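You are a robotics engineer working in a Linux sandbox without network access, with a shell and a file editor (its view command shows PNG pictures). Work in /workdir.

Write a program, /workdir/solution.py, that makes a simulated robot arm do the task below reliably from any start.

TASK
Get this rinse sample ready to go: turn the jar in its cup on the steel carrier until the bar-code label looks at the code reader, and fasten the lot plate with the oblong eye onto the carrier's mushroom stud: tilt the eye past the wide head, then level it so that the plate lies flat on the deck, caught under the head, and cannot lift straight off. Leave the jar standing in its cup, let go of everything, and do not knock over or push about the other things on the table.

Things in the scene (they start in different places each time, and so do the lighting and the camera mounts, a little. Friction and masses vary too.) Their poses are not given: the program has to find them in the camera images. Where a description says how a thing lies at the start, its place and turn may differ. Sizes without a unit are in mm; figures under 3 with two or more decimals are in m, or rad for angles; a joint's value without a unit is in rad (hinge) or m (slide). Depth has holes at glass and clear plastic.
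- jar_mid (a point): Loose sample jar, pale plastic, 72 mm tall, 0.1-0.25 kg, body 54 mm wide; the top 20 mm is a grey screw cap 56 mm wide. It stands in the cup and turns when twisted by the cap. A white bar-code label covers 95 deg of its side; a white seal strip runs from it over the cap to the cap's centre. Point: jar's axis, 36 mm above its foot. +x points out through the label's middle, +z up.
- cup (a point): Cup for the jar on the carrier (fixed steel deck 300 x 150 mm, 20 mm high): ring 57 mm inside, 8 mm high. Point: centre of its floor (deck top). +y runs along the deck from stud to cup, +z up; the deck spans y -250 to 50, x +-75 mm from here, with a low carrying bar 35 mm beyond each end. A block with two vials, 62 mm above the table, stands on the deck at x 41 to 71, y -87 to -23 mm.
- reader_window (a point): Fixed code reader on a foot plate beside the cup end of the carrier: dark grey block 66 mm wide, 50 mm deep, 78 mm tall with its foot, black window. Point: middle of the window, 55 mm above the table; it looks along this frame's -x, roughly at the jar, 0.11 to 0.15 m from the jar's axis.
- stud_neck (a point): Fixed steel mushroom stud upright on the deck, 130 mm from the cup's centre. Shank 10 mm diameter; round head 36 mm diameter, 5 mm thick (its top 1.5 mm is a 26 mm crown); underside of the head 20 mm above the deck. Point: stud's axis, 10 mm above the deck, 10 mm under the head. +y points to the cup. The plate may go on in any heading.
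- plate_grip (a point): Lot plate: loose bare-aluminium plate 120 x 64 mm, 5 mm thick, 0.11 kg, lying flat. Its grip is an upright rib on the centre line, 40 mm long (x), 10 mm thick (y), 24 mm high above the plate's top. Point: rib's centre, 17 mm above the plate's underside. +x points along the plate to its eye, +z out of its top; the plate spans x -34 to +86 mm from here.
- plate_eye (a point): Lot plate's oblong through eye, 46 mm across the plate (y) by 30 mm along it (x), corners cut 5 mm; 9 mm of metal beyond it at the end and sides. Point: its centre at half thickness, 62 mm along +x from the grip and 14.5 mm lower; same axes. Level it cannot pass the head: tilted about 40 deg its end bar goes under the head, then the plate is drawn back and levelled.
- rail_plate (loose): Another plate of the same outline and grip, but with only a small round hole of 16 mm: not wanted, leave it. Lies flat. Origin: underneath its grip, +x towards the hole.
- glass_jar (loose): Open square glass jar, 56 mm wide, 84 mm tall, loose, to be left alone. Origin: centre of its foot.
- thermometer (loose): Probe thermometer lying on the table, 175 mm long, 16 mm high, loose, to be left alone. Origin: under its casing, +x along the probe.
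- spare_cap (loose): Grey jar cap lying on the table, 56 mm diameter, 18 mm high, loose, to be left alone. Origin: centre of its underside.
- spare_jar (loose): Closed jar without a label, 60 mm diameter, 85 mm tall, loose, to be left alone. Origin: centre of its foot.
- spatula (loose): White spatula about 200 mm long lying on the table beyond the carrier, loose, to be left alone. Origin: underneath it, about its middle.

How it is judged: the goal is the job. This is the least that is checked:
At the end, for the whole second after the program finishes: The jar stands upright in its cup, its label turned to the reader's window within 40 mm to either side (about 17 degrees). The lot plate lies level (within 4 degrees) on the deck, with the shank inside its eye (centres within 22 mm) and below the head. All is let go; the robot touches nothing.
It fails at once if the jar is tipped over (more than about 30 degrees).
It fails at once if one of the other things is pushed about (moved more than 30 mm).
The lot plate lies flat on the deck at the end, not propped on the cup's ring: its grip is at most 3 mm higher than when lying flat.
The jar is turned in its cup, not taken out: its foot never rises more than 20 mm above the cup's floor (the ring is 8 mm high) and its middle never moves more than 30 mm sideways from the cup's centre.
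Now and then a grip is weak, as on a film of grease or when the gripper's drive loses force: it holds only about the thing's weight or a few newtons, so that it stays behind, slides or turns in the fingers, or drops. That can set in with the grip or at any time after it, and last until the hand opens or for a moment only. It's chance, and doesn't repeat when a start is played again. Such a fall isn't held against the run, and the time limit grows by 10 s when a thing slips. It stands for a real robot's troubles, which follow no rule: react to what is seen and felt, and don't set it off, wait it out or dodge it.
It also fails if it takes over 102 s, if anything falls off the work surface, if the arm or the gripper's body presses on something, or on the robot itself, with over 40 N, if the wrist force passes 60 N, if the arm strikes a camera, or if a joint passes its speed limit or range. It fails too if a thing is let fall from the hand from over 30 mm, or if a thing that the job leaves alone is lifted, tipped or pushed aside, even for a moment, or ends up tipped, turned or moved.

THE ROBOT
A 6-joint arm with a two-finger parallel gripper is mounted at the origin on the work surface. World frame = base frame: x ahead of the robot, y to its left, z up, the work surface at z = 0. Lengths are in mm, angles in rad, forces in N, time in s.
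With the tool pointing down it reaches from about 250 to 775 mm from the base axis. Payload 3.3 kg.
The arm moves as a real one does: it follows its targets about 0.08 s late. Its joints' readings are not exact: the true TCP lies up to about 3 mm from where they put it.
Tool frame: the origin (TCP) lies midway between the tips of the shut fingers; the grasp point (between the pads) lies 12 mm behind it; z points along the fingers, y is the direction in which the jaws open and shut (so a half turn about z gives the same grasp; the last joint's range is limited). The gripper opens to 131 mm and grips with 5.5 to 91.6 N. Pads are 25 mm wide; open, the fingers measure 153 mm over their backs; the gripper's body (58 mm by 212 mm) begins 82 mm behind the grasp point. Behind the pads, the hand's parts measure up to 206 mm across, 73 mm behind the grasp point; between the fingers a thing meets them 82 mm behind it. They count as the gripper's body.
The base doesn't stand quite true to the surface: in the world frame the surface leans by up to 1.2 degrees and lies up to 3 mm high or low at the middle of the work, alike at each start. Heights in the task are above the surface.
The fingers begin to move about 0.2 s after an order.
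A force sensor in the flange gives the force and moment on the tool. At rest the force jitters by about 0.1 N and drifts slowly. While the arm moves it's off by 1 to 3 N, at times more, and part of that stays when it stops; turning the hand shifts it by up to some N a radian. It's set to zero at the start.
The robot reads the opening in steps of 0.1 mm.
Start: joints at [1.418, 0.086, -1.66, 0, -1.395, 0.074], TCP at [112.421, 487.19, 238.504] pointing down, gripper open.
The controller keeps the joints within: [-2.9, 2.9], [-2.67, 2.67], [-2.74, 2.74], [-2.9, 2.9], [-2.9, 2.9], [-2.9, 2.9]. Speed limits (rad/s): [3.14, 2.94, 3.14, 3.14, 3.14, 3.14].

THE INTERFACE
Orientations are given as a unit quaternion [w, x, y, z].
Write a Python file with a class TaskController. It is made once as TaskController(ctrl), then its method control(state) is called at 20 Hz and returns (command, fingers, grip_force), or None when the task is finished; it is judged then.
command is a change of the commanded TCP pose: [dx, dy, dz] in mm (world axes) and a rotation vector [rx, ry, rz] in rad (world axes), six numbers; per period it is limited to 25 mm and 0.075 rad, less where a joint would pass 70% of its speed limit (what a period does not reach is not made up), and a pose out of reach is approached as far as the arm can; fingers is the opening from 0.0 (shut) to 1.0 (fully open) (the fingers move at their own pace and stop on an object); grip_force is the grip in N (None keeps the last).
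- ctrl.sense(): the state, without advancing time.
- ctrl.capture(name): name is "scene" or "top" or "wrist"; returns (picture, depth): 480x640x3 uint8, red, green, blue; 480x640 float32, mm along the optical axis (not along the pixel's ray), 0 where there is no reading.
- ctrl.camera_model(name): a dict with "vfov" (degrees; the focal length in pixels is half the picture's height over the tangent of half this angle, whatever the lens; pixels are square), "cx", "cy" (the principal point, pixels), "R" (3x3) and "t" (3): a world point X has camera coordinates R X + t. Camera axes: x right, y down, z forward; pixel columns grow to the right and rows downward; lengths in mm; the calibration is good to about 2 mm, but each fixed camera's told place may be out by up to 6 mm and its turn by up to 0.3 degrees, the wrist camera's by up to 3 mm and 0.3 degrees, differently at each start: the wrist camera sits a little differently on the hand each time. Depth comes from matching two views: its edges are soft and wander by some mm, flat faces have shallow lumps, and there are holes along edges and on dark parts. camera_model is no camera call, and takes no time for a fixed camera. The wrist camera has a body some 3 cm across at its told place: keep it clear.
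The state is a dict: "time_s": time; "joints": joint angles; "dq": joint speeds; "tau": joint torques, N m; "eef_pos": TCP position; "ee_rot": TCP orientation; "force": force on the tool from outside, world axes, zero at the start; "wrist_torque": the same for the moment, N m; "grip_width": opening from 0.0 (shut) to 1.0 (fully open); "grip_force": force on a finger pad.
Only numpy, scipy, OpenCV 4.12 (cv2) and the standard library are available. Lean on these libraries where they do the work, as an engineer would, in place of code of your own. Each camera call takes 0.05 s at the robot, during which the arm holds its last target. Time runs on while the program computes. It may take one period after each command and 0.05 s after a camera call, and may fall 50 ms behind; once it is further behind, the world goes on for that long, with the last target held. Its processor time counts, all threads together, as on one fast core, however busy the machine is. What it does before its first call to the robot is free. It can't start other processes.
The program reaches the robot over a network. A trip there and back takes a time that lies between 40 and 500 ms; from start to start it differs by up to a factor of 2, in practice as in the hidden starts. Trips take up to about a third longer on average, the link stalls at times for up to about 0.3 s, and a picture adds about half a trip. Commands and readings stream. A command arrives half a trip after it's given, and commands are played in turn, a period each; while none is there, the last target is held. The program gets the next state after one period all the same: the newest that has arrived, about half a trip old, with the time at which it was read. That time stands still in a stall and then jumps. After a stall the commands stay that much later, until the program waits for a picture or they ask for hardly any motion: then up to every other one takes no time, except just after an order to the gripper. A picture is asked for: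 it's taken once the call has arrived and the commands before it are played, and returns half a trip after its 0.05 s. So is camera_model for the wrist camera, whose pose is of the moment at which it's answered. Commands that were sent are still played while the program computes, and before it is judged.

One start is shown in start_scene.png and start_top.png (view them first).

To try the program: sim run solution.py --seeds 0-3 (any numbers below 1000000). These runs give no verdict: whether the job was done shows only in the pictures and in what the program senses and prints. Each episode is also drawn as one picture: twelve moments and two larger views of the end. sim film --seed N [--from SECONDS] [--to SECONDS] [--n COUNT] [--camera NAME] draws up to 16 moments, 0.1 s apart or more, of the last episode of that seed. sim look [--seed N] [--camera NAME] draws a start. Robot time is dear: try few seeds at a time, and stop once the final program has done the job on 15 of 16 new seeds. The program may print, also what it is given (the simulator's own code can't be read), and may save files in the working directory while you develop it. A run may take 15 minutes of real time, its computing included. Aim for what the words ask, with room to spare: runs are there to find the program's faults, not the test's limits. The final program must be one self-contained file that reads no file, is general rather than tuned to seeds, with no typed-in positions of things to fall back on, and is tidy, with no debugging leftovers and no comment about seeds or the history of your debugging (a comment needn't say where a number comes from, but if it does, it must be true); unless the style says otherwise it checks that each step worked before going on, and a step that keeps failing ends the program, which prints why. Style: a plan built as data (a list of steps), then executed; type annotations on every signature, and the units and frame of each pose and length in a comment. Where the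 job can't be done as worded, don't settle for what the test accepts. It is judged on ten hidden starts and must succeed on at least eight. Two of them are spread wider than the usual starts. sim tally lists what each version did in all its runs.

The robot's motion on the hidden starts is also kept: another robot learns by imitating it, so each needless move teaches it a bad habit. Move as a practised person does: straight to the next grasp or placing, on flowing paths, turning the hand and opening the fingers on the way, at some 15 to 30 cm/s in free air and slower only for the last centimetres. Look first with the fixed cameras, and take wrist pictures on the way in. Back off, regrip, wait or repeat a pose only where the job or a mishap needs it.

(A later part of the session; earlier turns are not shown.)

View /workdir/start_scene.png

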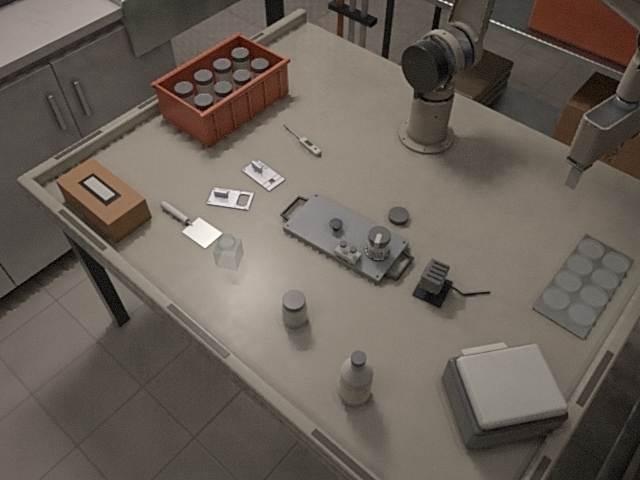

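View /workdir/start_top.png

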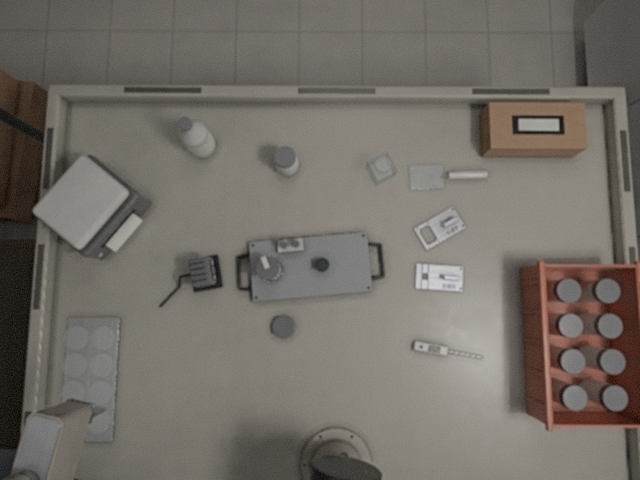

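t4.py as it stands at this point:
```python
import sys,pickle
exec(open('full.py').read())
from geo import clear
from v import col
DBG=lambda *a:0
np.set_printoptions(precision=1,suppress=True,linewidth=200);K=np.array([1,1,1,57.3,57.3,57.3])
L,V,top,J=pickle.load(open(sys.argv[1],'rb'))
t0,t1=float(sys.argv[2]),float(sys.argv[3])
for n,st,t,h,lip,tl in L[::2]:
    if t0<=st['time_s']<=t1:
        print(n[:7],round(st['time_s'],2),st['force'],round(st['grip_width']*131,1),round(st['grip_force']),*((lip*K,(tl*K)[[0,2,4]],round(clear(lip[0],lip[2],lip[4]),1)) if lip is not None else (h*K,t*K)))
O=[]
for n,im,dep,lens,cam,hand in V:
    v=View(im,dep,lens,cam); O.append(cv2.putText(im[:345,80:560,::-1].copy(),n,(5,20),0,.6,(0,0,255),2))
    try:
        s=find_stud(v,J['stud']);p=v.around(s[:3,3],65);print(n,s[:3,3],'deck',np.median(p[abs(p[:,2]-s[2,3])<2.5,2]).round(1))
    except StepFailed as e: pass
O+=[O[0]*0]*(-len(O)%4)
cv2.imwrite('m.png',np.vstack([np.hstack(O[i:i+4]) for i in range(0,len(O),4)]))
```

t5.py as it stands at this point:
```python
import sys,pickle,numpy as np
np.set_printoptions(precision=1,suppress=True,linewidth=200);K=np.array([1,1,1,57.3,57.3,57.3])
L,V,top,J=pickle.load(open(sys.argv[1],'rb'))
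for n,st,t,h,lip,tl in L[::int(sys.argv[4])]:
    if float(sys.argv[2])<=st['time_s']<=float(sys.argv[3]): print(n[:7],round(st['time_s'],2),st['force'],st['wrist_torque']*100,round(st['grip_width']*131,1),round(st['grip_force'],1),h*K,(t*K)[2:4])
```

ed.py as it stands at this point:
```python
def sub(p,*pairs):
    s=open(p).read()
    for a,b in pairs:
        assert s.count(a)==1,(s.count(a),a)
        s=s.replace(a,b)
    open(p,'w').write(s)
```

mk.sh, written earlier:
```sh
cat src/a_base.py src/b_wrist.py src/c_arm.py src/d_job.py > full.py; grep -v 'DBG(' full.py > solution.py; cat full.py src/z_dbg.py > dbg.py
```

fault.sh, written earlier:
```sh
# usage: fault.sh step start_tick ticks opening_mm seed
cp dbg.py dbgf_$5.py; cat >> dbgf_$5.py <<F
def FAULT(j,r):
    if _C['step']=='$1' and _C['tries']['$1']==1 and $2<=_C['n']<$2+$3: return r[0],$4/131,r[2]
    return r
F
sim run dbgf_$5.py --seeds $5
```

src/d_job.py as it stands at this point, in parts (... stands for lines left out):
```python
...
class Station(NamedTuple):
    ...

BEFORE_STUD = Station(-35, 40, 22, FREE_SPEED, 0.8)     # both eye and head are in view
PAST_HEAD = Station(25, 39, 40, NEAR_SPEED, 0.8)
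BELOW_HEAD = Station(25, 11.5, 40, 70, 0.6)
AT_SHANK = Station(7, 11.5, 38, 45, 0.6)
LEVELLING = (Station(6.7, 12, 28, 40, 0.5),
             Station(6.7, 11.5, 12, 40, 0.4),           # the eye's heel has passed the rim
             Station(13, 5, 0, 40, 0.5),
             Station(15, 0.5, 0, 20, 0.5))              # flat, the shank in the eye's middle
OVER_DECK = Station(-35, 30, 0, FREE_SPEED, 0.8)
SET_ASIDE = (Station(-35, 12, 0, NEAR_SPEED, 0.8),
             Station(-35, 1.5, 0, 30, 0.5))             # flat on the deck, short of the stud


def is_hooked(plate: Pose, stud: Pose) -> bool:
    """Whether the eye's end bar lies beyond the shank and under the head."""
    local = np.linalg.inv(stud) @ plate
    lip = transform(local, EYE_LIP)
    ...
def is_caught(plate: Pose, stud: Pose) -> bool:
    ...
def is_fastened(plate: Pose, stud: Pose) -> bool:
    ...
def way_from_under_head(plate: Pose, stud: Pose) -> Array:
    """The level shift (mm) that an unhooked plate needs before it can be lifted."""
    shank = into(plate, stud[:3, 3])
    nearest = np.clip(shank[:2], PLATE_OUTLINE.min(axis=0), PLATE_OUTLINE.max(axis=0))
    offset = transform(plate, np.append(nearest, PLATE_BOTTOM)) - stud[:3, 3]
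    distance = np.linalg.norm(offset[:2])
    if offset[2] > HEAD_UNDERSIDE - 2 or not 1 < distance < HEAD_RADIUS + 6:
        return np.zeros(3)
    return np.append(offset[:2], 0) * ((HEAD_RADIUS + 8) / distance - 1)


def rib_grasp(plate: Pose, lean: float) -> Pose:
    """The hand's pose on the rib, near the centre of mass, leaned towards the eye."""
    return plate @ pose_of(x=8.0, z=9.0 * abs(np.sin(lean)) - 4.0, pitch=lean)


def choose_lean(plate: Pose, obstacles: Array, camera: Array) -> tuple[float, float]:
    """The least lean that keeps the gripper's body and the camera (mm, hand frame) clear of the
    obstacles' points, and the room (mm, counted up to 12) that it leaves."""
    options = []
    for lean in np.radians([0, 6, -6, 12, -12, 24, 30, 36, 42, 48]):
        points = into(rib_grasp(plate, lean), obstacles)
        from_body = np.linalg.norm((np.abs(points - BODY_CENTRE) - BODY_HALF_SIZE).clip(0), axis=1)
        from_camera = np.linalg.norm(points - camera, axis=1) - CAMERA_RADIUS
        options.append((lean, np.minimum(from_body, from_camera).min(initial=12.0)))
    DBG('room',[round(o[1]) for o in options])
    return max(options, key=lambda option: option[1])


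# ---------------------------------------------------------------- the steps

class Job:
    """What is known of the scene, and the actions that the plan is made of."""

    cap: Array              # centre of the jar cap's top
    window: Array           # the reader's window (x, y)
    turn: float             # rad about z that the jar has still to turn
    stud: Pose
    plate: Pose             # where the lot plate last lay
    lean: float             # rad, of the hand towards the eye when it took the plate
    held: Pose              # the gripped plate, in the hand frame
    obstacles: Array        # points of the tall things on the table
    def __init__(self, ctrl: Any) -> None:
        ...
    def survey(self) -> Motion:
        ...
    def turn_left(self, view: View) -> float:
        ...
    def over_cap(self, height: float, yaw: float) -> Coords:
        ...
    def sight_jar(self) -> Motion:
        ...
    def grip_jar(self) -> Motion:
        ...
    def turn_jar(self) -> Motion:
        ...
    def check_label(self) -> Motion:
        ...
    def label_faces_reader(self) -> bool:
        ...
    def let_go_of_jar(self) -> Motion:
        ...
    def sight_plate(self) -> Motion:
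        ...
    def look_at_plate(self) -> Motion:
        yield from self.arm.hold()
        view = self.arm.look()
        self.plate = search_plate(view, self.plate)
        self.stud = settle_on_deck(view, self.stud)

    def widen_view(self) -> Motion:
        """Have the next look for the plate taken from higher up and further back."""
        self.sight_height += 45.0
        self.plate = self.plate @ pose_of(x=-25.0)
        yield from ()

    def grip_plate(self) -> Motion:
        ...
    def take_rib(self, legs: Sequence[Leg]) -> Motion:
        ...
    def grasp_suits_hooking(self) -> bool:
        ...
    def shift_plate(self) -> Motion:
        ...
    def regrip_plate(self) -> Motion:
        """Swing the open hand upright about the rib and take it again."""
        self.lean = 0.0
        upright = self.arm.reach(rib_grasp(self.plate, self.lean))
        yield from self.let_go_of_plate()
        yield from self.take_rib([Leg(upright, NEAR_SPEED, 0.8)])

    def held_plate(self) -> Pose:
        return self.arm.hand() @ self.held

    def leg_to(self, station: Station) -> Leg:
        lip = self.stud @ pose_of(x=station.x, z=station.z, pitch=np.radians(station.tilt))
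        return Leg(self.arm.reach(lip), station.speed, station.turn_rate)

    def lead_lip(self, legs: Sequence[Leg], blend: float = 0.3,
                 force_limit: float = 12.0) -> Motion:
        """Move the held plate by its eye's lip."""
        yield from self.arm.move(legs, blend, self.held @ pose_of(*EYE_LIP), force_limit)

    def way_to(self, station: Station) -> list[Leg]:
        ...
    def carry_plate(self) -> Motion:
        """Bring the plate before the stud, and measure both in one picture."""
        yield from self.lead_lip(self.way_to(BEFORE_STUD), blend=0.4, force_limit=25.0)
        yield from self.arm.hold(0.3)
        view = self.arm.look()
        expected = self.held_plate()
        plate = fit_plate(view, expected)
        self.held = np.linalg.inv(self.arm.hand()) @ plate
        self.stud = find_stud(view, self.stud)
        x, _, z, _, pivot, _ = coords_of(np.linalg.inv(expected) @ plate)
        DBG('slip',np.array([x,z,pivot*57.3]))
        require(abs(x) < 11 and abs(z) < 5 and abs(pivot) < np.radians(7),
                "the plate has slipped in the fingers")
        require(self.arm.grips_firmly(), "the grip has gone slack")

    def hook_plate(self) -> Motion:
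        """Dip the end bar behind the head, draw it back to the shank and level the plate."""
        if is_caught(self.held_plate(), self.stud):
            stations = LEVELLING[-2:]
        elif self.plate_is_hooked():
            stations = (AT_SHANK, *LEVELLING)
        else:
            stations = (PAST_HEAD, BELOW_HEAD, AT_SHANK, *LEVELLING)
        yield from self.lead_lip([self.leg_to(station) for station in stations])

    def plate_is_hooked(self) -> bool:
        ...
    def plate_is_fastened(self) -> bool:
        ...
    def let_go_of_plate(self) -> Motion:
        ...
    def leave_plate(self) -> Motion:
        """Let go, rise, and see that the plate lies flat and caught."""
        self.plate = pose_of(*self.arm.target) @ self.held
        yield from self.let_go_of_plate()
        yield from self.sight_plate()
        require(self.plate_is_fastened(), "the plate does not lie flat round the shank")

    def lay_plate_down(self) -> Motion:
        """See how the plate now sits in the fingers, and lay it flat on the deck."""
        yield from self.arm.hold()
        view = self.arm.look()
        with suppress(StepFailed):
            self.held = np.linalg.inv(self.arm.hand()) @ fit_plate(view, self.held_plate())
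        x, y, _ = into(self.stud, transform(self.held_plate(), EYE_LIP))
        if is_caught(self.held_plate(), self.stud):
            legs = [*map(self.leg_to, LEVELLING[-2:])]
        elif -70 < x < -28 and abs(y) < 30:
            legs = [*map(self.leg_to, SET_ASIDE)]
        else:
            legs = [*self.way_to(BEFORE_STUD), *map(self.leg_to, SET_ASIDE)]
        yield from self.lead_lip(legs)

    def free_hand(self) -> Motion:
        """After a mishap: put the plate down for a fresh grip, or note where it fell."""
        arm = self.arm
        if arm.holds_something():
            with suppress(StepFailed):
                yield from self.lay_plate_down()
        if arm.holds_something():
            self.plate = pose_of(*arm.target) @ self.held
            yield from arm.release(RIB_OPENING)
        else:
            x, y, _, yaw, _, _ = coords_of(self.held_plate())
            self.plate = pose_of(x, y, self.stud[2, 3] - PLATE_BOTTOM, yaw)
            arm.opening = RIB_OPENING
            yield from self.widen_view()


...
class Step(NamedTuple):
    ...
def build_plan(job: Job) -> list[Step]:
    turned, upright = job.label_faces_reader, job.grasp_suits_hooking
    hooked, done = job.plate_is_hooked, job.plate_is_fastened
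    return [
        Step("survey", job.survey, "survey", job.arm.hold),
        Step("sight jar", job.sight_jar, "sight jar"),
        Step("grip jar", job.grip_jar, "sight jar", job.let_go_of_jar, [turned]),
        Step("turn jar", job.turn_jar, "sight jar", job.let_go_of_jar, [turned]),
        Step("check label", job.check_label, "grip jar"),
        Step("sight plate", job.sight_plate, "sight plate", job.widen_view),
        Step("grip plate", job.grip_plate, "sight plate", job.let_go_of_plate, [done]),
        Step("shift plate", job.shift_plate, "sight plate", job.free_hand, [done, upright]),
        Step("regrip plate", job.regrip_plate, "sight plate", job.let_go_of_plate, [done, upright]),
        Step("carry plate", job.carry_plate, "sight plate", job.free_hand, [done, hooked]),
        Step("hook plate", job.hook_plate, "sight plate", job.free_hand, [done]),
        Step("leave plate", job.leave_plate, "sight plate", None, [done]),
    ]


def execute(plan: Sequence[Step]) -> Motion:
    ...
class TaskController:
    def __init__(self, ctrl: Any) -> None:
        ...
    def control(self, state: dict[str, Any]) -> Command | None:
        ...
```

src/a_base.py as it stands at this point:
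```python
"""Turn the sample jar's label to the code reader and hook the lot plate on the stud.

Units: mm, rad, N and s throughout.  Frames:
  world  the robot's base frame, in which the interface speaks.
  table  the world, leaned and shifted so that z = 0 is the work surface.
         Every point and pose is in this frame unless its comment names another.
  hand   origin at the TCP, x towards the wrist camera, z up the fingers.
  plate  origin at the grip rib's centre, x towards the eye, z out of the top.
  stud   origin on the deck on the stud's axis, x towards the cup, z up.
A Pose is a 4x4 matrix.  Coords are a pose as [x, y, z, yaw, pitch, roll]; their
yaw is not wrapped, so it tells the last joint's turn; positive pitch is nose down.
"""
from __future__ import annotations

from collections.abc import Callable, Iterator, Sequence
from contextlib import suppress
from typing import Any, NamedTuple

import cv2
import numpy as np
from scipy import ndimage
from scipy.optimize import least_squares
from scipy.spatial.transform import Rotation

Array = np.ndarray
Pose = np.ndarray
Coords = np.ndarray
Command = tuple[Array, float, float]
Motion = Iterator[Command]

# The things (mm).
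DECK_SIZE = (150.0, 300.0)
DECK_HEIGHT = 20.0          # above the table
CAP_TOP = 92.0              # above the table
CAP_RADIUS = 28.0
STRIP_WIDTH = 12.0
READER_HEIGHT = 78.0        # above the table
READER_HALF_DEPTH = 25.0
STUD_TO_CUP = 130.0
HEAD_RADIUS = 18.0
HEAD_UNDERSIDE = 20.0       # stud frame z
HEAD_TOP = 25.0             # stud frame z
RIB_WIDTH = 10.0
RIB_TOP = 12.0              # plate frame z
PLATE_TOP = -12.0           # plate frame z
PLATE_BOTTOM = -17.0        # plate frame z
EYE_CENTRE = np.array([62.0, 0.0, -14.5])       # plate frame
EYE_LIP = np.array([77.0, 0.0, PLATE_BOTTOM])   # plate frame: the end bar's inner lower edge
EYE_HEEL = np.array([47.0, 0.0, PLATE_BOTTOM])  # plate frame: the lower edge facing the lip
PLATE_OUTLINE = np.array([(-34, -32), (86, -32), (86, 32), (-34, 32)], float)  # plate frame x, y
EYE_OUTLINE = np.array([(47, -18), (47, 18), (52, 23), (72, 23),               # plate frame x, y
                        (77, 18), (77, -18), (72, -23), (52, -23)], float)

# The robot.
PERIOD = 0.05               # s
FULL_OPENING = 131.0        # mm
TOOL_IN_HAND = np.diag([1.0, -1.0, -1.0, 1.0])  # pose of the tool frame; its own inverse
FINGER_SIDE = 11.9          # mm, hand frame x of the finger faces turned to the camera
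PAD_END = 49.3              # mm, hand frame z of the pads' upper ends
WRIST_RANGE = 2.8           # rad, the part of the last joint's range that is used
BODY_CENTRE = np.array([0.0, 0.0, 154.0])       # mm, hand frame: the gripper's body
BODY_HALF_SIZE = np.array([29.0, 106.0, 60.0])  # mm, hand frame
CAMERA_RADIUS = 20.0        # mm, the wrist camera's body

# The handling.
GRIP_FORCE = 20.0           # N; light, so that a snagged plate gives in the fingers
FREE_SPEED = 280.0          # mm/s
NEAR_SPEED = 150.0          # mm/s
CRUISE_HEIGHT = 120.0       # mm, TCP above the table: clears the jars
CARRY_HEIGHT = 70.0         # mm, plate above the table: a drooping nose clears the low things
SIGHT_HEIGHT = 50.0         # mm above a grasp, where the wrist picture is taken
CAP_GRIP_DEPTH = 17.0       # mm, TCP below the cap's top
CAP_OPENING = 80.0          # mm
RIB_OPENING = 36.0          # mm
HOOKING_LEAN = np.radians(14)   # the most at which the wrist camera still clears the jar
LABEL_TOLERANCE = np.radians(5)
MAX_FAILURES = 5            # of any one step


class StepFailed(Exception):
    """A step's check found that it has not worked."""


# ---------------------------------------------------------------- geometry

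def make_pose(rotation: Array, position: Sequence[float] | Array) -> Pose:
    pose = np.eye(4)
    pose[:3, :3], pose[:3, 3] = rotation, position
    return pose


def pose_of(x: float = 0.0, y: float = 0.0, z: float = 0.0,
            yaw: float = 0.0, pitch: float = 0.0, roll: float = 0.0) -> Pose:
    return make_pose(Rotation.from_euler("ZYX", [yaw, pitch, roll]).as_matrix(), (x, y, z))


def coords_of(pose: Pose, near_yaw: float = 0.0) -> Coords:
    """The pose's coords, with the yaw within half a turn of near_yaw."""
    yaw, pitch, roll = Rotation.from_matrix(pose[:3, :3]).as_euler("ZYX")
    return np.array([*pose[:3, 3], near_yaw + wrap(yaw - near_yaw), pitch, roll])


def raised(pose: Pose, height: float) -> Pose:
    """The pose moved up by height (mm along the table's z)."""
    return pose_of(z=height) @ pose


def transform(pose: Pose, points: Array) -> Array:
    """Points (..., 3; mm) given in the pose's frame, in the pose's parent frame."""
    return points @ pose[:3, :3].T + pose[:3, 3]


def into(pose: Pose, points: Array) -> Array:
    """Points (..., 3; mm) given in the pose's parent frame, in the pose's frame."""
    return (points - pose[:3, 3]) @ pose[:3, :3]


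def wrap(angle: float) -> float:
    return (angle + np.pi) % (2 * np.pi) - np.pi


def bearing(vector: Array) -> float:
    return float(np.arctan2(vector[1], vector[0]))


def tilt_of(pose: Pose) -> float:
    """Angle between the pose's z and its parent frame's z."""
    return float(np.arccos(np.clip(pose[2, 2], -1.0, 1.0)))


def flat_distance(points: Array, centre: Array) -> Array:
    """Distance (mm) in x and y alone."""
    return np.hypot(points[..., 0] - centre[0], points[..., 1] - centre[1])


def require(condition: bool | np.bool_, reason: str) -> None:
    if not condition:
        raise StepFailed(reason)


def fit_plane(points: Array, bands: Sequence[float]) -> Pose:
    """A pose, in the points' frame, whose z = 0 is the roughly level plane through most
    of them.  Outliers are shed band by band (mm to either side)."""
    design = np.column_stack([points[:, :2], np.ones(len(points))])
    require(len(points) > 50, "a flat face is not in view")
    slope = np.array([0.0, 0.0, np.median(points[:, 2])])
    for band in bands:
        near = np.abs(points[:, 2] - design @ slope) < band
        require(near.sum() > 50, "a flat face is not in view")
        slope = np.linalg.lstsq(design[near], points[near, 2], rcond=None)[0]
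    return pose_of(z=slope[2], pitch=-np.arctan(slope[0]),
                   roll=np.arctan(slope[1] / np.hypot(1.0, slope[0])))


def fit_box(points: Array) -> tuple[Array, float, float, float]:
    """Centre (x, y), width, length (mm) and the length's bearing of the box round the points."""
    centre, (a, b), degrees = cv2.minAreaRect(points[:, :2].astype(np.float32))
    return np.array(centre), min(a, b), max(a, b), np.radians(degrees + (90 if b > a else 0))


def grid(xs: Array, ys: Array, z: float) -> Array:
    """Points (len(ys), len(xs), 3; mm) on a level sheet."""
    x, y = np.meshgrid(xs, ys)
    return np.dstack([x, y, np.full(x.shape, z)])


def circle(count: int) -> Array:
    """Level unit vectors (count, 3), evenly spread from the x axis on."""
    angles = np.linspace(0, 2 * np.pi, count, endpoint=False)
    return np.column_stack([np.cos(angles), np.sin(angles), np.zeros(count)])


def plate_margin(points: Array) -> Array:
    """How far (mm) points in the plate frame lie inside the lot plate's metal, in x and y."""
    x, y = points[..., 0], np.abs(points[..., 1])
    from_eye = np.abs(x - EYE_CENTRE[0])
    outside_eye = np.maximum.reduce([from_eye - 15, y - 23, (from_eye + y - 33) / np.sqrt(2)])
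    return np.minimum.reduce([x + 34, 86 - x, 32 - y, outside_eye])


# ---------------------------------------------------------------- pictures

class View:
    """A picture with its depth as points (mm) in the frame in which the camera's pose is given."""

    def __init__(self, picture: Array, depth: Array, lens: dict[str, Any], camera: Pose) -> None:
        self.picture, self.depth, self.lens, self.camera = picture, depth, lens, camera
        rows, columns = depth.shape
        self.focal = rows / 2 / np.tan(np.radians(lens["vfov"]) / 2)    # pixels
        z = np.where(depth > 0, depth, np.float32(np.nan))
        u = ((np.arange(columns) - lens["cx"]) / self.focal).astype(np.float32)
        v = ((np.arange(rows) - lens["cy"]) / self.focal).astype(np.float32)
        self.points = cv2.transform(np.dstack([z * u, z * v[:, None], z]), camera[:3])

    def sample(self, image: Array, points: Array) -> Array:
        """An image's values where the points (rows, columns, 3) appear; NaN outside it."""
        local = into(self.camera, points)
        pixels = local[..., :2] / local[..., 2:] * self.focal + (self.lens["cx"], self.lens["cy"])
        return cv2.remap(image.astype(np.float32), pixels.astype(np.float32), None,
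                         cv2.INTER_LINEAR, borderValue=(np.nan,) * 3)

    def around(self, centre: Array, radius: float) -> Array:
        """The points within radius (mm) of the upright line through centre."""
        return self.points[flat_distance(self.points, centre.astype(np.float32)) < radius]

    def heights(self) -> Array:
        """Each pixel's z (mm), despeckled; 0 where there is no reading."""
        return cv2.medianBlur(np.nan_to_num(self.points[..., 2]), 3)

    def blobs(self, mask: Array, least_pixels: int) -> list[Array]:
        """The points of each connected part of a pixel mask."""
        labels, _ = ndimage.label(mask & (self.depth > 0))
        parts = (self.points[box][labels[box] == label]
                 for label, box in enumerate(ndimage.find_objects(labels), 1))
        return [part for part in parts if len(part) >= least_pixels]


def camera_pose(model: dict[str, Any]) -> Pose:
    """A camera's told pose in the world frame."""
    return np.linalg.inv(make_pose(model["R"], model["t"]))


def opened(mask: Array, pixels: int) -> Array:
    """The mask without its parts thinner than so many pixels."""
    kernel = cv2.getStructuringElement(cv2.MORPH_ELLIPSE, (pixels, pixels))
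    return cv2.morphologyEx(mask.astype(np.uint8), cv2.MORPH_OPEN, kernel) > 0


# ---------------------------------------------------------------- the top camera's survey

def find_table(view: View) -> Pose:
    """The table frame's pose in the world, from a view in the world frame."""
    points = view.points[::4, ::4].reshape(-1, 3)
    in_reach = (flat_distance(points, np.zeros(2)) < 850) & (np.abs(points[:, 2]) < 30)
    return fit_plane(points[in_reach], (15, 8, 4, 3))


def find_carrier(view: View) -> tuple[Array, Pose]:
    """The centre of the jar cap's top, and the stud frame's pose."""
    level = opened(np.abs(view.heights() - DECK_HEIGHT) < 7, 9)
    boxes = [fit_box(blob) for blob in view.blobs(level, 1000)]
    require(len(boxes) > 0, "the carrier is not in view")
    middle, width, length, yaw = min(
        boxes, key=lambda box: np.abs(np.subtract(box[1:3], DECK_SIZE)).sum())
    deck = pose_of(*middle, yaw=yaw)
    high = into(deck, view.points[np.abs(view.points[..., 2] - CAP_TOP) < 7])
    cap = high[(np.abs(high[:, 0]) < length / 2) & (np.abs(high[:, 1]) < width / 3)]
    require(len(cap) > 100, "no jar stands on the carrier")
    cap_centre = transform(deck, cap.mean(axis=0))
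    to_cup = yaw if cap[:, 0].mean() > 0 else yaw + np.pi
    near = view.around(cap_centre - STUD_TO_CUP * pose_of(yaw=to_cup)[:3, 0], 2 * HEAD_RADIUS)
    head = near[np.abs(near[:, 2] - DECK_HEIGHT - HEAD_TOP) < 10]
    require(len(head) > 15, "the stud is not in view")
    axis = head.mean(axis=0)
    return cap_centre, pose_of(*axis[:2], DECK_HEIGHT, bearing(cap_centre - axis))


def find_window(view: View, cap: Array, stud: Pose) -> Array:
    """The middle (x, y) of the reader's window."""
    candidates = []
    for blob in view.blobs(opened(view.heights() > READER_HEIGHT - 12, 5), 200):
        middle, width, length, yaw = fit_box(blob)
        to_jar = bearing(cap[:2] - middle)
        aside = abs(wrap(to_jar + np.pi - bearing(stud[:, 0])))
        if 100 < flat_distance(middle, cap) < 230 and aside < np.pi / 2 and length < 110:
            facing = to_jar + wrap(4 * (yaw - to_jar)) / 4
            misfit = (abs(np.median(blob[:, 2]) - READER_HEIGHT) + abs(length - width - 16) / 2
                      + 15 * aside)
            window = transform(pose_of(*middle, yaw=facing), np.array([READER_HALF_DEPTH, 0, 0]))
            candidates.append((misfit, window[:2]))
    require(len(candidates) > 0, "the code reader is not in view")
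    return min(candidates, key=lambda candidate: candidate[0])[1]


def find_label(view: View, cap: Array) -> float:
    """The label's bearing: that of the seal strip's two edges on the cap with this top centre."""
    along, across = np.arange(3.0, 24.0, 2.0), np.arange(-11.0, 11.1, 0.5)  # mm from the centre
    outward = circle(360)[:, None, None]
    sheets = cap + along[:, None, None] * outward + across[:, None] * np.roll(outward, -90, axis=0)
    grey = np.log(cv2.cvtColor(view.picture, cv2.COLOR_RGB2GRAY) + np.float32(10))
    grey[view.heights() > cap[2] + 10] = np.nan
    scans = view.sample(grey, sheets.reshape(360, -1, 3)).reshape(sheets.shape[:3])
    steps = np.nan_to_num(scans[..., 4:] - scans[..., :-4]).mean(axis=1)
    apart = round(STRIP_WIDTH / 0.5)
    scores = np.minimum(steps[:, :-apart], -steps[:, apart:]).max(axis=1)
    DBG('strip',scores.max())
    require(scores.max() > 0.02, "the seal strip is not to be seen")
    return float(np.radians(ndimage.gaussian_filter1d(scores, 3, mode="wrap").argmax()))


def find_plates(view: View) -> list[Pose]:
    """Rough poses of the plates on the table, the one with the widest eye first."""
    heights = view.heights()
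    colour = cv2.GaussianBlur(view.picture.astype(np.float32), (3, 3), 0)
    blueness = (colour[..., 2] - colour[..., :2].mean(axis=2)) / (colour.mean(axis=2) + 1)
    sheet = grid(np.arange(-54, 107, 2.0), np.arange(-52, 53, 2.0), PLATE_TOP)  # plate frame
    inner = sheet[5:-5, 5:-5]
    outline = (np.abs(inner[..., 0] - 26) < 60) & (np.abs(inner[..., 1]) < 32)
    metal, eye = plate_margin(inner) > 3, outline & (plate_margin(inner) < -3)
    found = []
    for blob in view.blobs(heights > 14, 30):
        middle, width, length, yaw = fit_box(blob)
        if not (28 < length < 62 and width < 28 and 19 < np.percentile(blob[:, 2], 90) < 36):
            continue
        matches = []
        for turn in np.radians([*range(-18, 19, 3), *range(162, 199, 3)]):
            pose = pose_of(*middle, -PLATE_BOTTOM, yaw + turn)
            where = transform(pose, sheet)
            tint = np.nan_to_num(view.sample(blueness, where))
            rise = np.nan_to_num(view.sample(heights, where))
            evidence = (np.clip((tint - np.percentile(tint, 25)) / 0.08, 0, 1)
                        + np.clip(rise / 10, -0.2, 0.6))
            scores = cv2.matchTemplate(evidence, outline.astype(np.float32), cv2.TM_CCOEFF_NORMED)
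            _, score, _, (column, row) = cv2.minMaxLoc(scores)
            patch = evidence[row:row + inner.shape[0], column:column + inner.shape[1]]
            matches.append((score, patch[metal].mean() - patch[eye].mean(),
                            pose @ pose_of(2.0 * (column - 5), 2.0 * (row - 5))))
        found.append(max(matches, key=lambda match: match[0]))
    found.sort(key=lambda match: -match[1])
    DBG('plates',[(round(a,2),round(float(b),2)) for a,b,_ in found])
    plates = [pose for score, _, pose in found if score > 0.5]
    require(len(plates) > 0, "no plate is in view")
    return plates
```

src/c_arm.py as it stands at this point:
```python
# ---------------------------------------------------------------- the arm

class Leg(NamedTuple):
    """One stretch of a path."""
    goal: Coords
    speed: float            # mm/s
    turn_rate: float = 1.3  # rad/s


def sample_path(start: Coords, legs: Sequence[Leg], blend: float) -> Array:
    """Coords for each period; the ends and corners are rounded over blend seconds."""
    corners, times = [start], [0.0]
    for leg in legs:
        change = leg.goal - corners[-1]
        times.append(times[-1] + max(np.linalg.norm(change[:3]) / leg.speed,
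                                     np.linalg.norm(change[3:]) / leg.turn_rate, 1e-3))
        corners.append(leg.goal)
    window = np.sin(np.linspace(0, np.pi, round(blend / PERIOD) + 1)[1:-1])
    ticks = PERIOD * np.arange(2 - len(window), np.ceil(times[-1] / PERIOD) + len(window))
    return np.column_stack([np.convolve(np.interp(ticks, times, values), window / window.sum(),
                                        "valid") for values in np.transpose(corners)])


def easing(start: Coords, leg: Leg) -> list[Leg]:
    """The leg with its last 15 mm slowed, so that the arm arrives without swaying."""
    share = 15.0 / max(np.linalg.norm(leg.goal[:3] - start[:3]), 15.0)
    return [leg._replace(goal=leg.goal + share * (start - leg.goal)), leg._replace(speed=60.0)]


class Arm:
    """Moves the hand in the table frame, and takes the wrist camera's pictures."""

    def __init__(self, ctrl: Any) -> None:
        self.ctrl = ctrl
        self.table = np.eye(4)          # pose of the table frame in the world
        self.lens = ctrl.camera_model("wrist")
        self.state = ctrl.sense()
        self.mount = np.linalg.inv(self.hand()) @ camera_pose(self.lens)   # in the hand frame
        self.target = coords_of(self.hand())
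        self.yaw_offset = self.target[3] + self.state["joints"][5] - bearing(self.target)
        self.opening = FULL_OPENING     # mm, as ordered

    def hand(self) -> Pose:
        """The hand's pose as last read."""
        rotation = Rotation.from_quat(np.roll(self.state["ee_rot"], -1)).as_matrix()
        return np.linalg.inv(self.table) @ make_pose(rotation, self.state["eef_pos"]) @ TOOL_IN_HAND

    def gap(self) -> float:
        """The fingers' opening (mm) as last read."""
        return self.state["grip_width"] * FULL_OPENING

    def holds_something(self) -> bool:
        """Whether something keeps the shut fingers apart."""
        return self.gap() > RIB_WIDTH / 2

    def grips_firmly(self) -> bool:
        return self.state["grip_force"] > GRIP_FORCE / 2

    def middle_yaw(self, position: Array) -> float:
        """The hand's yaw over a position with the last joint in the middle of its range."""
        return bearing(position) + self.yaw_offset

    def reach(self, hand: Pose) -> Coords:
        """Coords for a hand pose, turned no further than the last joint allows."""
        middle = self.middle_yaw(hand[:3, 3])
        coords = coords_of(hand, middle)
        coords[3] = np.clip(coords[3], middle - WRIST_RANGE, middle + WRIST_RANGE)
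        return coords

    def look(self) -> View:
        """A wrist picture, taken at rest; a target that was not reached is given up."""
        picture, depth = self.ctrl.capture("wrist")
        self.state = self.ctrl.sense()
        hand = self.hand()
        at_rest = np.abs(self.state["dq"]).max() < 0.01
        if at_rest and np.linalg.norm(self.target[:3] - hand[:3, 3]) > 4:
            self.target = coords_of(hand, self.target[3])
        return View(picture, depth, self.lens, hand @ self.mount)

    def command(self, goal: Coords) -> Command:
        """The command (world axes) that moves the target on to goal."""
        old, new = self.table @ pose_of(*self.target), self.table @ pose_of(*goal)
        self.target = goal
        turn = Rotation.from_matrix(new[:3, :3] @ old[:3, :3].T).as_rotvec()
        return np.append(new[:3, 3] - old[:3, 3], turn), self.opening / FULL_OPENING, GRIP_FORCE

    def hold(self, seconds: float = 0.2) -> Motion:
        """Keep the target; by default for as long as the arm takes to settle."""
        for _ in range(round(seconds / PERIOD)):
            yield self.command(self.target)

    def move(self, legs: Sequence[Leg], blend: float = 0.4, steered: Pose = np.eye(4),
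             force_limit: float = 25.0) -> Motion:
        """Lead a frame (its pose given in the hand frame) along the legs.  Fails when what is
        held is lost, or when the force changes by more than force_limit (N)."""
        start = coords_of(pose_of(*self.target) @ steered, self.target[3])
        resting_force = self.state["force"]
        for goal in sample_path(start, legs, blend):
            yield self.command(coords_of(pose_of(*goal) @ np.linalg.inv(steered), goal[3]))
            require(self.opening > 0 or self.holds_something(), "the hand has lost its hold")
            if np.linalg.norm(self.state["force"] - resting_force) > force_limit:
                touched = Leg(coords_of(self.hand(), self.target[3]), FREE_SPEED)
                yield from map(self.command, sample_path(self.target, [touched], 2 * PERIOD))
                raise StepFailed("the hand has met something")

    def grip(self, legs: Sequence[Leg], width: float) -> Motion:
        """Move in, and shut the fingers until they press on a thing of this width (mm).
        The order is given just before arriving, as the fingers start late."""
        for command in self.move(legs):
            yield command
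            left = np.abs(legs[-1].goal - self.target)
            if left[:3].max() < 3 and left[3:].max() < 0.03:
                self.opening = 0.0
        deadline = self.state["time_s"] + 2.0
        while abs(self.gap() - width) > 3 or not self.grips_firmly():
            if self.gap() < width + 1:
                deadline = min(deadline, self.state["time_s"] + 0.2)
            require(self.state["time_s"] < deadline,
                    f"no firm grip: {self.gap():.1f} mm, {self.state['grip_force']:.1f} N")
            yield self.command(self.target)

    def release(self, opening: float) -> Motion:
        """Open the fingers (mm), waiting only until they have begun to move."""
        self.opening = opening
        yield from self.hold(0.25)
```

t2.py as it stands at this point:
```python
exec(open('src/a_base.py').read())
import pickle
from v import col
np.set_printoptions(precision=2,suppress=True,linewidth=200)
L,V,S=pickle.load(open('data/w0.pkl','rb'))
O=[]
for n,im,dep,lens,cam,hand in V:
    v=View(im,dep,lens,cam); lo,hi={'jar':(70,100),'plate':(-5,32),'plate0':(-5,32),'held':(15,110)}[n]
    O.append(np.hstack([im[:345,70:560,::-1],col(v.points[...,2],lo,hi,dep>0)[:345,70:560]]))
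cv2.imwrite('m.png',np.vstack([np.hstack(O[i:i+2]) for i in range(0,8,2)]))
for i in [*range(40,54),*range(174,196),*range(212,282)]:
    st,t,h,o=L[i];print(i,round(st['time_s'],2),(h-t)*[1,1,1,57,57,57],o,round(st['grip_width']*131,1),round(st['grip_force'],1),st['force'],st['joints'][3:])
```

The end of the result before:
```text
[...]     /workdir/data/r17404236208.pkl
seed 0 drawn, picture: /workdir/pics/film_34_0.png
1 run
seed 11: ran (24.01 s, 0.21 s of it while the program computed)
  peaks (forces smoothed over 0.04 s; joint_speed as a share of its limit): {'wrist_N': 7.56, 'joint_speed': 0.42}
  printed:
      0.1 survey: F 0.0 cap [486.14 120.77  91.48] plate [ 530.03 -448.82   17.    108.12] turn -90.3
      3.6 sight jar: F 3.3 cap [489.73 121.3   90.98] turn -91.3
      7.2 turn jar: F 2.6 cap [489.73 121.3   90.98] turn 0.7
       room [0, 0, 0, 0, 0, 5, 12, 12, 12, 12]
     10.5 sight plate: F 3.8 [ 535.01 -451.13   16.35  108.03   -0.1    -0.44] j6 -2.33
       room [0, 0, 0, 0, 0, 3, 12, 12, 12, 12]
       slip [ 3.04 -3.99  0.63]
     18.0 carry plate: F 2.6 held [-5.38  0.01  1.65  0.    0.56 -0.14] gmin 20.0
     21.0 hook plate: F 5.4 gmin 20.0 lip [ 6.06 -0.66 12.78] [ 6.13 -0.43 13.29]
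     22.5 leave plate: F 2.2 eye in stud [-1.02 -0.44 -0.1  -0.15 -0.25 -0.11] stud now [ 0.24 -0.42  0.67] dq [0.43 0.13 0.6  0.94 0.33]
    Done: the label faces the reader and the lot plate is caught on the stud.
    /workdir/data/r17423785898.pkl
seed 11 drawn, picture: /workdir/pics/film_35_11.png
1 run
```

```bash
cd /workdir; sim film --seed 7 --from 15.5 --to 16.7 --n 12 --camera wrist; python3 t4.py data/r17404236208.pkl 0 0;  python3 t5.py data/r17423785898.pkl 16 17.6 2
```

View /workdir/pics/part_3_7.png

View /workdir/m.png

```text
picture: /workdir/pics/part_3_7.png
sight plate [501.2 -61.2  15.8] deck 15.8
sight plate [501.4 -61.3  16.2] deck 16.3
sight plate [501.7 -60.8  16.3] deck 16.3
carry plate [500.4 -62.2  15.5] deck 15.5
leave plate [500.2 -61.5  15.7] deck 15.9
regrip  16.03 [0.2 0.  0.2] [-2.  -1.6  1.2] 36.0 0.0 [ 423.  -100.    30.9   74.2    0.3    0.5] [34.  74.2]
regrip  16.12 [ 0.4 -0.1 -0.2] [-0.2 -3.9  0.3] 28.1 0.0 [ 423.1 -100.1   31.    74.3    0.1    0.5] [34.  74.2]
carry p 16.23 [ 0.6 -0.2 -1.2] [ 0.9 -7.2 -0.1] 9.9 20.0 [ 424.8 -100.3   32.4   74.4    0.1    0.3] [34.1 74.2]
carry p 16.33 [ 0.5  0.  -0.7] [ 0.1 -3.6  0.7] 9.9 20.0 [ 425.8 -100.2   33.3   74.3    0.     0.1] [37.4 74.3]
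carry p 16.43 [-0.1  0.2 -0.9] [ 0.1 -2.4 -0.2] 9.9 20.0 [ 426.3 -100.3   33.8   74.3   -0.     0.1] [47.2 74.3]
carry p 16.52 [-0.  -0.2 -0.8] [-0.4 -2.7 -0.3] 9.9 20.0 [ 426.6 -100.6   34.1   74.3   -0.     0. ] [62.4 74.4]
carry p 16.62 [-0.7  0.6 -2. ] [ 1.1 -2.2 -0.3] 9.9 20.0 [ 427.2 -100.8   35.    74.3   -0.    -0.1] [76.  74.4]
carry p 16.73 [-1.1  0.1 -2.2] [ 0.6 -1.6  0.1] 9.9 20.0 [ 426.  -100.7   40.8   74.3   -0.     0.1] [83.9 74.3]
carry p 16.83 [-0.4  0.1 -1. ] [ 0.3 -1.   1.7] 9.9 20.0 [ 424.8 -100.7   54.9   74.3    0.     0.3] [87.7 74.3]
carry p 16.93 [-0.1  0.2 -0.5] [-0.1 -2.1 -0.2] 9.9 20.0 [ 425.6 -100.7   69.7   73.9    0.4    0.1] [90.7 74.3]
carry p 17.02 [-0.1 -1.9 -0.3] [ 0.6 -5.3  0.8] 9.9 20.0 [ 426.9 -101.5   82.3   73.7    2.6   -0.1] [93.3 74.2]
carry p 17.12 [-0.2 -0.8 -1.2] [13.3 -3.  -0.6] 9.9 20.0 [ 427.7 -100.7   89.2   73.6    6.3   -0.3] [95.  74.2]
carry p 17.23 [-0.4 -0.1 -0.6] [27.3 -9.5  0.3] 9.9 20.0 [428.7 -98.5  93.9  73.7  11.1  -0.5] [95.6 74.2]
carry p 17.32 [-0.4  0.4  0.1] [ 42.  -11.8  -1. ] 9.9 20.0 [429.5 -96.2  96.1  73.8  15.2  -0.5] [95.7 74.2]
carry p 17.42 [ 0.9  1.1 -0.3] [ 51.4 -17.   -0.6] 9.9 20.0 [430.3 -93.9  97.4  73.9  18.6  -0.4] [95.7 74.2]
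carry p 17.53 [ 1.3  1.7 -0.7] [ 60.  -18.3  -2. ] 9.9 20.0 [430.9 -92.   97.9  74.   21.   -0.4] [95.7 74.2]
```

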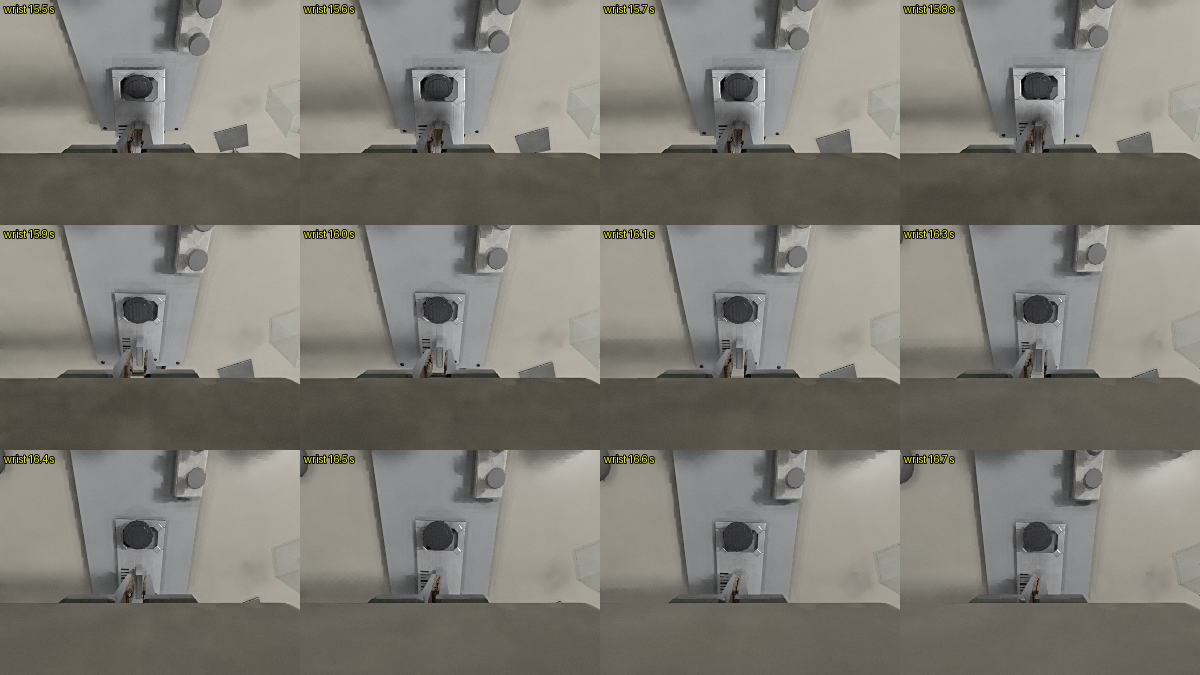

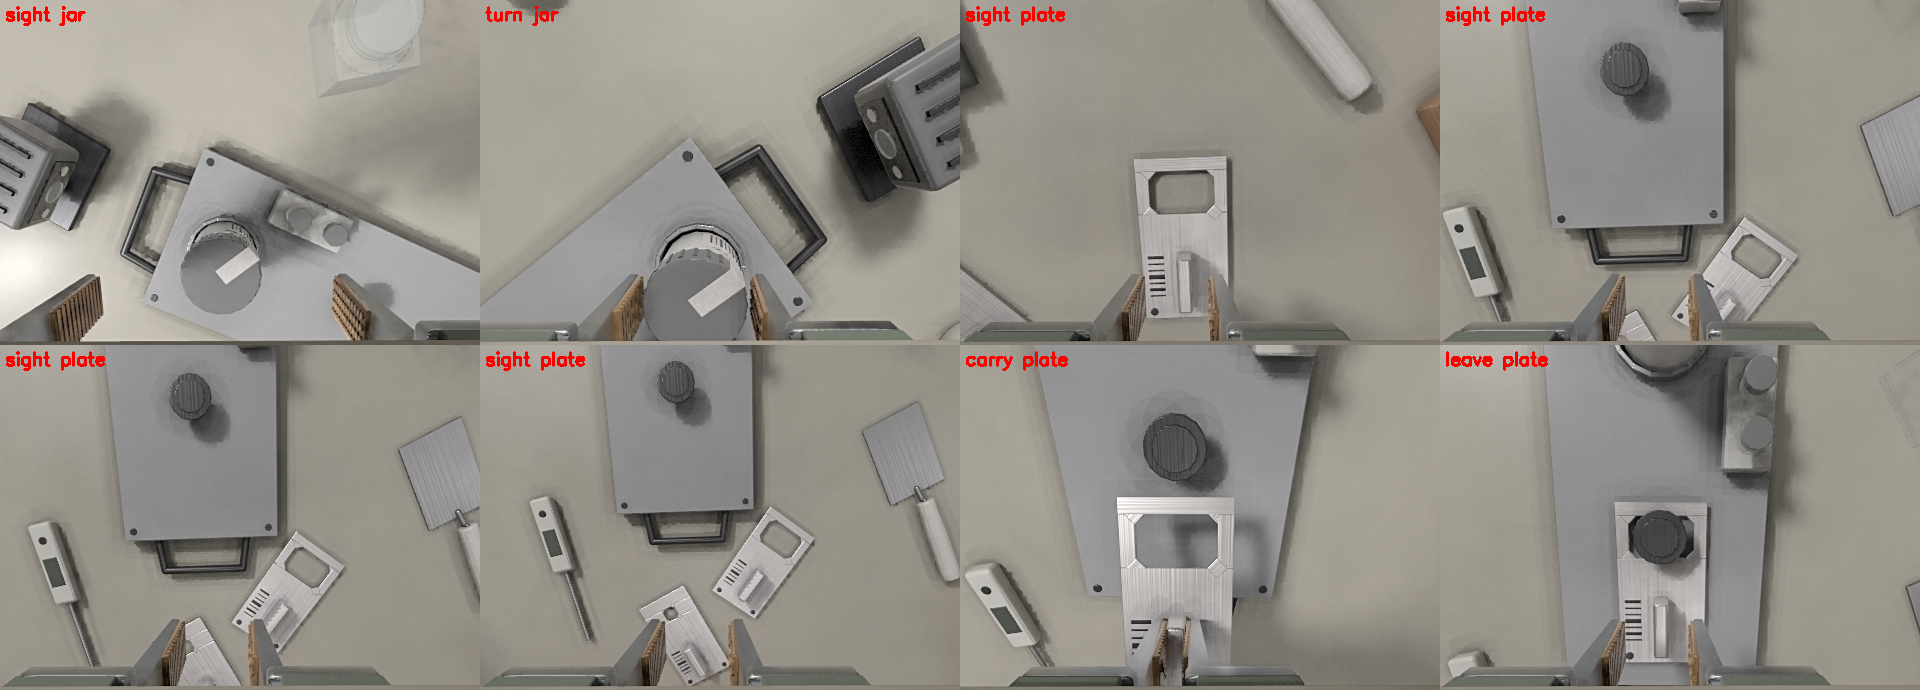

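```bash
cd /workdir; python3 - <<'E'
from ed import sub
sub('src/d_job.py',
('''             Station(13, 5, 0, 40, 0.5),
             Station(15, 0.5, 0, 20, 0.5))              # flat''','''             Station(10, 8.5, 6.5, 40, 0.4),
             Station(15, 0.5, 0, 20, 0.13))             # flat'''),
("OVER_DECK = Station(-35, 30,","OVER_DECK = Station(-35, 35,"),
("(Station(-35, 12, 0, NEAR_SPEED, 0.8),","(Station(-35, 20, 0, NEAR_SPEED, 0.8),"),("Station(-35, 1.5, 0, 30, 0.5))  ","Station(-35, 1, 0, 20, 0.5))    "),
("pose_of(x=-25.0)","pose_of(x=-45.0)"),
('''        x, _, z, _, pivot, _ = coords_of(np.linalg.inv(expected) @ plate)
''','''        x, _, z = into(plate, self.arm.hand()[:3, 3]) - RIB_GRIP
        pivot = coords_of(np.linalg.inv(expected) @ plate)[4]
'''),("abs(x) < 11 and abs(z) < 5 and","abs(x) < 12 and abs(z) < 6 and"),
("    return plate @ pose_of(x=8.0, z=9.0 * abs(np.sin(lean)) - 4.0, pitch=lean)","    tip_dip = 9.0 * abs(np.sin(lean))   # mm more height for the leaned fingertips' corners\n    return plate @ pose_of(z=tip_dip) @ pose_of(*RIB_GRIP, pitch=lean)"),
("on the rib, near the centre of mass, leaned towards the eye.","on the rib, leaned (rad) towards the eye."),
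('''        yield from self.lead_lip([self.leg_to(station) for station in stations])
''','''        for command in self.lead_lip([self.leg_to(station) for station in stations]):
            yield command
            require(self.arm.grips_firmly(), "the grip has gone slack")
'''),
('''        yield from self.arm.hold()
        view = self.arm.look()
        with suppress(StepFailed):
            self.held =''','''        yield from self.arm.back_off()
        yield from self.arm.hold()
        view = self.arm.look()
        with suppress(StepFailed):
            self.held ='''),
('''            yield from arm.release(RIB_OPENING)
        else:''','''            yield from self.let_go_of_plate()
        else:'''),
('''    def held_plate(self) -> Pose:
''','''    def held_plate(self) -> Pose:
        """The gripped plate's pose as last read."""
'''),
('''    def leg_to(self, station: Station) -> Leg:
''','''    def leg_to(self, station: Station) -> Leg:
        """The leg that brings the eye's lip to a station."""
'''),
("by its eye's lip.","by its eye's lip; blend in s, force_limit in N."),
("The level shift (mm) that","The level shift (mm, table frame) that"),
("# centre of the jar cap's top","# mm, table frame: centre of the jar cap's top"),("# the reader's window (x, y)","# mm, table frame: x and y of the reader's window"),
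("    stud: Pose\n","    stud: Pose              # mm, table frame\n"),("# where the lot plate last lay","# mm, table frame: where the lot plate last lay"),
("# the gripped plate, in the hand frame","# mm, hand frame: the gripped plate"),("# points of the tall","# mm, table frame: points of the tall"))
sub('src/c_arm.py',('''                touched = Leg(coords_of(self.hand(), self.target[3]), FREE_SPEED)
                yield from map(self.command, sample_path(self.target, [touched], 2 * PERIOD))
                raise StepFailed("the hand has met something")
''','''                yield from self.back_off()
                raise StepFailed("the hand has met something")

    def back_off(self) -> Motion:
        """Take back at once the motion ordered beyond the pose last read."""
        last_read = Leg(coords_of(self.hand(), self.target[3]), FREE_SPEED)
        yield from map(self.command, sample_path(self.target, [last_read], 2 * PERIOD))
'''),("    goal: Coords\n","    goal: Coords            # mm and rad, table frame\n"),("# in the hand frame\n","# mm, hand frame\n"))
# back off where the slack is noticed, once
sub('src/d_job.py',("        yield from self.arm.back_off()\n        yield from self.arm.hold()\n","        yield from self.arm.hold()\n"),
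('''            yield command
            require(self.arm.grips_firmly(), "the grip has gone slack")
''','''            yield command
            if not self.arm.grips_firmly():
                yield from self.arm.back_off()
                raise StepFailed("the grip has gone slack")
'''))
sub('src/a_base.py',("RIB_OPENING =","RIB_GRIP = (8.0, 0.0, -4.0)  # mm, plate frame: the TCP, near the centre of mass\nRIB_OPENING ="))
E
sh mk.sh; sh fault.sh 'hook plate' 33 12 16 7; sh fault.sh 'hook plate' 41 3 15 5;  sh fault.sh 'hook plate' 22 6 15 9
```

```text
seed 7: ran (19.37 s, 0.25 s of it while the program computed)
  peaks (forces smoothed over 0.04 s; joint_speed as a share of its limit): {'wrist_N': 5.75, 'joint_speed': 0.49}
  printed:
      0.1 survey: F 0.0 cap [538.4  154.02  91.58] plate [ 513.43 -352.45   17.    113.06] turn 87.5
      3.6 sight jar: F 4.0 cap [538.47 156.35  91.25] turn 88.5
      6.8 turn jar: F 5.9 cap [538.47 156.35  91.25] turn 0.5
      9.9 sight plate: F 3.4 [ 509.13 -352.16   16.11  109.85   -0.2     0.14] j6 -2.49
       slip [ 0.31 -0.16 -0.02]
     13.6 carry plate: F 4.9 held [-8.3   0.08  4.16  0.22  0.06 -0.02] gmin 20.0
     15.8 hook plate: F 4.2 gmin 0.0 lip [ 6.53 -0.31 12.67] [ 6.61 -0.17 12.82]
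    'hook plate' failed: the grip has gone slack.
     17.8 sight plate: F 2.8 [504.9  -42.04  36.72  79.33  -0.17   0.29] j6 -1.46
    Done: the label faces the reader and the lot plate is caught on the stud.
    /workdir/data/r17646872470.pkl
seed 7 drawn, picture: /workdir/pics/film_36_7.png
1 run
seed 5: ran (19.51 s, 0.2 s of it while the program computed)
  peaks (forces smoothed over 0.04 s; joint_speed as a share of its limit): {'wrist_N': 3.06, 'joint_speed': 0.51}
  printed:
      0.1 survey: F 0.0 cap [589.19 128.58  90.64] plate [ 632.35 -274.54   17.    106.6 ] turn -44.7
      4.1 sight jar: F 3.1 cap [588.66 130.02  93.33] turn -45.7
      6.9 turn jar: F 3.2 cap [588.66 130.02  93.33] turn 0.3
      9.6 sight plate: F 2.8 [ 632.54 -277.24   18.23  106.68   -0.27    0.15] j6 -2.20
       slip [-0.06 -0.43 -0.01]
     13.2 carry plate: F 4.1 held [-7.93  0.26  4.44 -0.26  0.03  0.  ] gmin 20.0
     15.9 hook plate: F 5.2 gmin 0.0 lip [ 5.72 -0.39 11.95] [ 7.41 -0.09 13.27]
    'hook plate' failed: the grip has gone slack.
     18.0 sight plate: F 2.6 [562.86 -63.15  38.92  81.41  -0.21   0.05] j6 -1.52
    Done: the label faces the reader and the lot plate is caught on the stud.
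    /workdir/data/r17661046726.pkl
seed 5 drawn, picture: /workdir/pics/film_37_5.png
1 run
seed 9: ran (28.67 s, 0.29 s of it while the program computed)
  peaks (forces smoothed over 0.04 s; joint_speed as a share of its limit): {'wrist_N': 4.05, 'joint_speed': 0.42}
  printed:
      0.2 survey: F 0.0 cap [623.32 195.71  91.21] plate [ 519.81 -247.62   17.     86.75] turn 82.5
      4.0 sight jar: F 2.6 cap [616.65 191.65  92.96] turn 82.5
      7.4 turn jar: F 3.6 cap [616.65 191.65  92.96] turn 0.5
     10.4 sight plate: F 4.2 [ 513.57 -250.83   17.58   87.89   -0.48    0.04] j6 -1.88
       slip [ 0.41  0.1  -0.07]
     14.2 carry plate: F 3.8 held [-8.41  0.06  3.9   0.13 -0.02  0.05] gmin 20.0
     15.9 hook plate: F 5.0 gmin 0.0 lip [0. 0. 0.] [0. 0. 0.]
    'hook plate' failed: the grip has gone slack.
     18.4 sight plate: F 3.4 [661.28  -6.73  45.24 104.5  -13.65   0.13] j6 -1.83
       slip [ 0.53 -0.25  0.06]
     22.1 carry plate: F 3.2 held [-8.52  0.21  4.26 -0.09  0.12 -0.02] gmin 20.0
     25.6 hook plate: F 5.0 gmin 20.0 lip [5.93 1.73 9.73] [ 6.22  3.6  11.43]
     27.2 leave plate: F 2.4 eye in stud [-0.32 -0.3  -0.28 -0.21 -0.46  0.09] stud now [ 0.27 -0.46  0.42] dq [0.37 0.12 0.41 0.48 0.96 0.55 0.71 0.19]
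    Done: the label faces the reader and the lot plate is caught on the stud.
    /workdir/data/r17682123587.pkl
seed 9 drawn, picture: /workdir/pics/film_38_9.png
1 run
```

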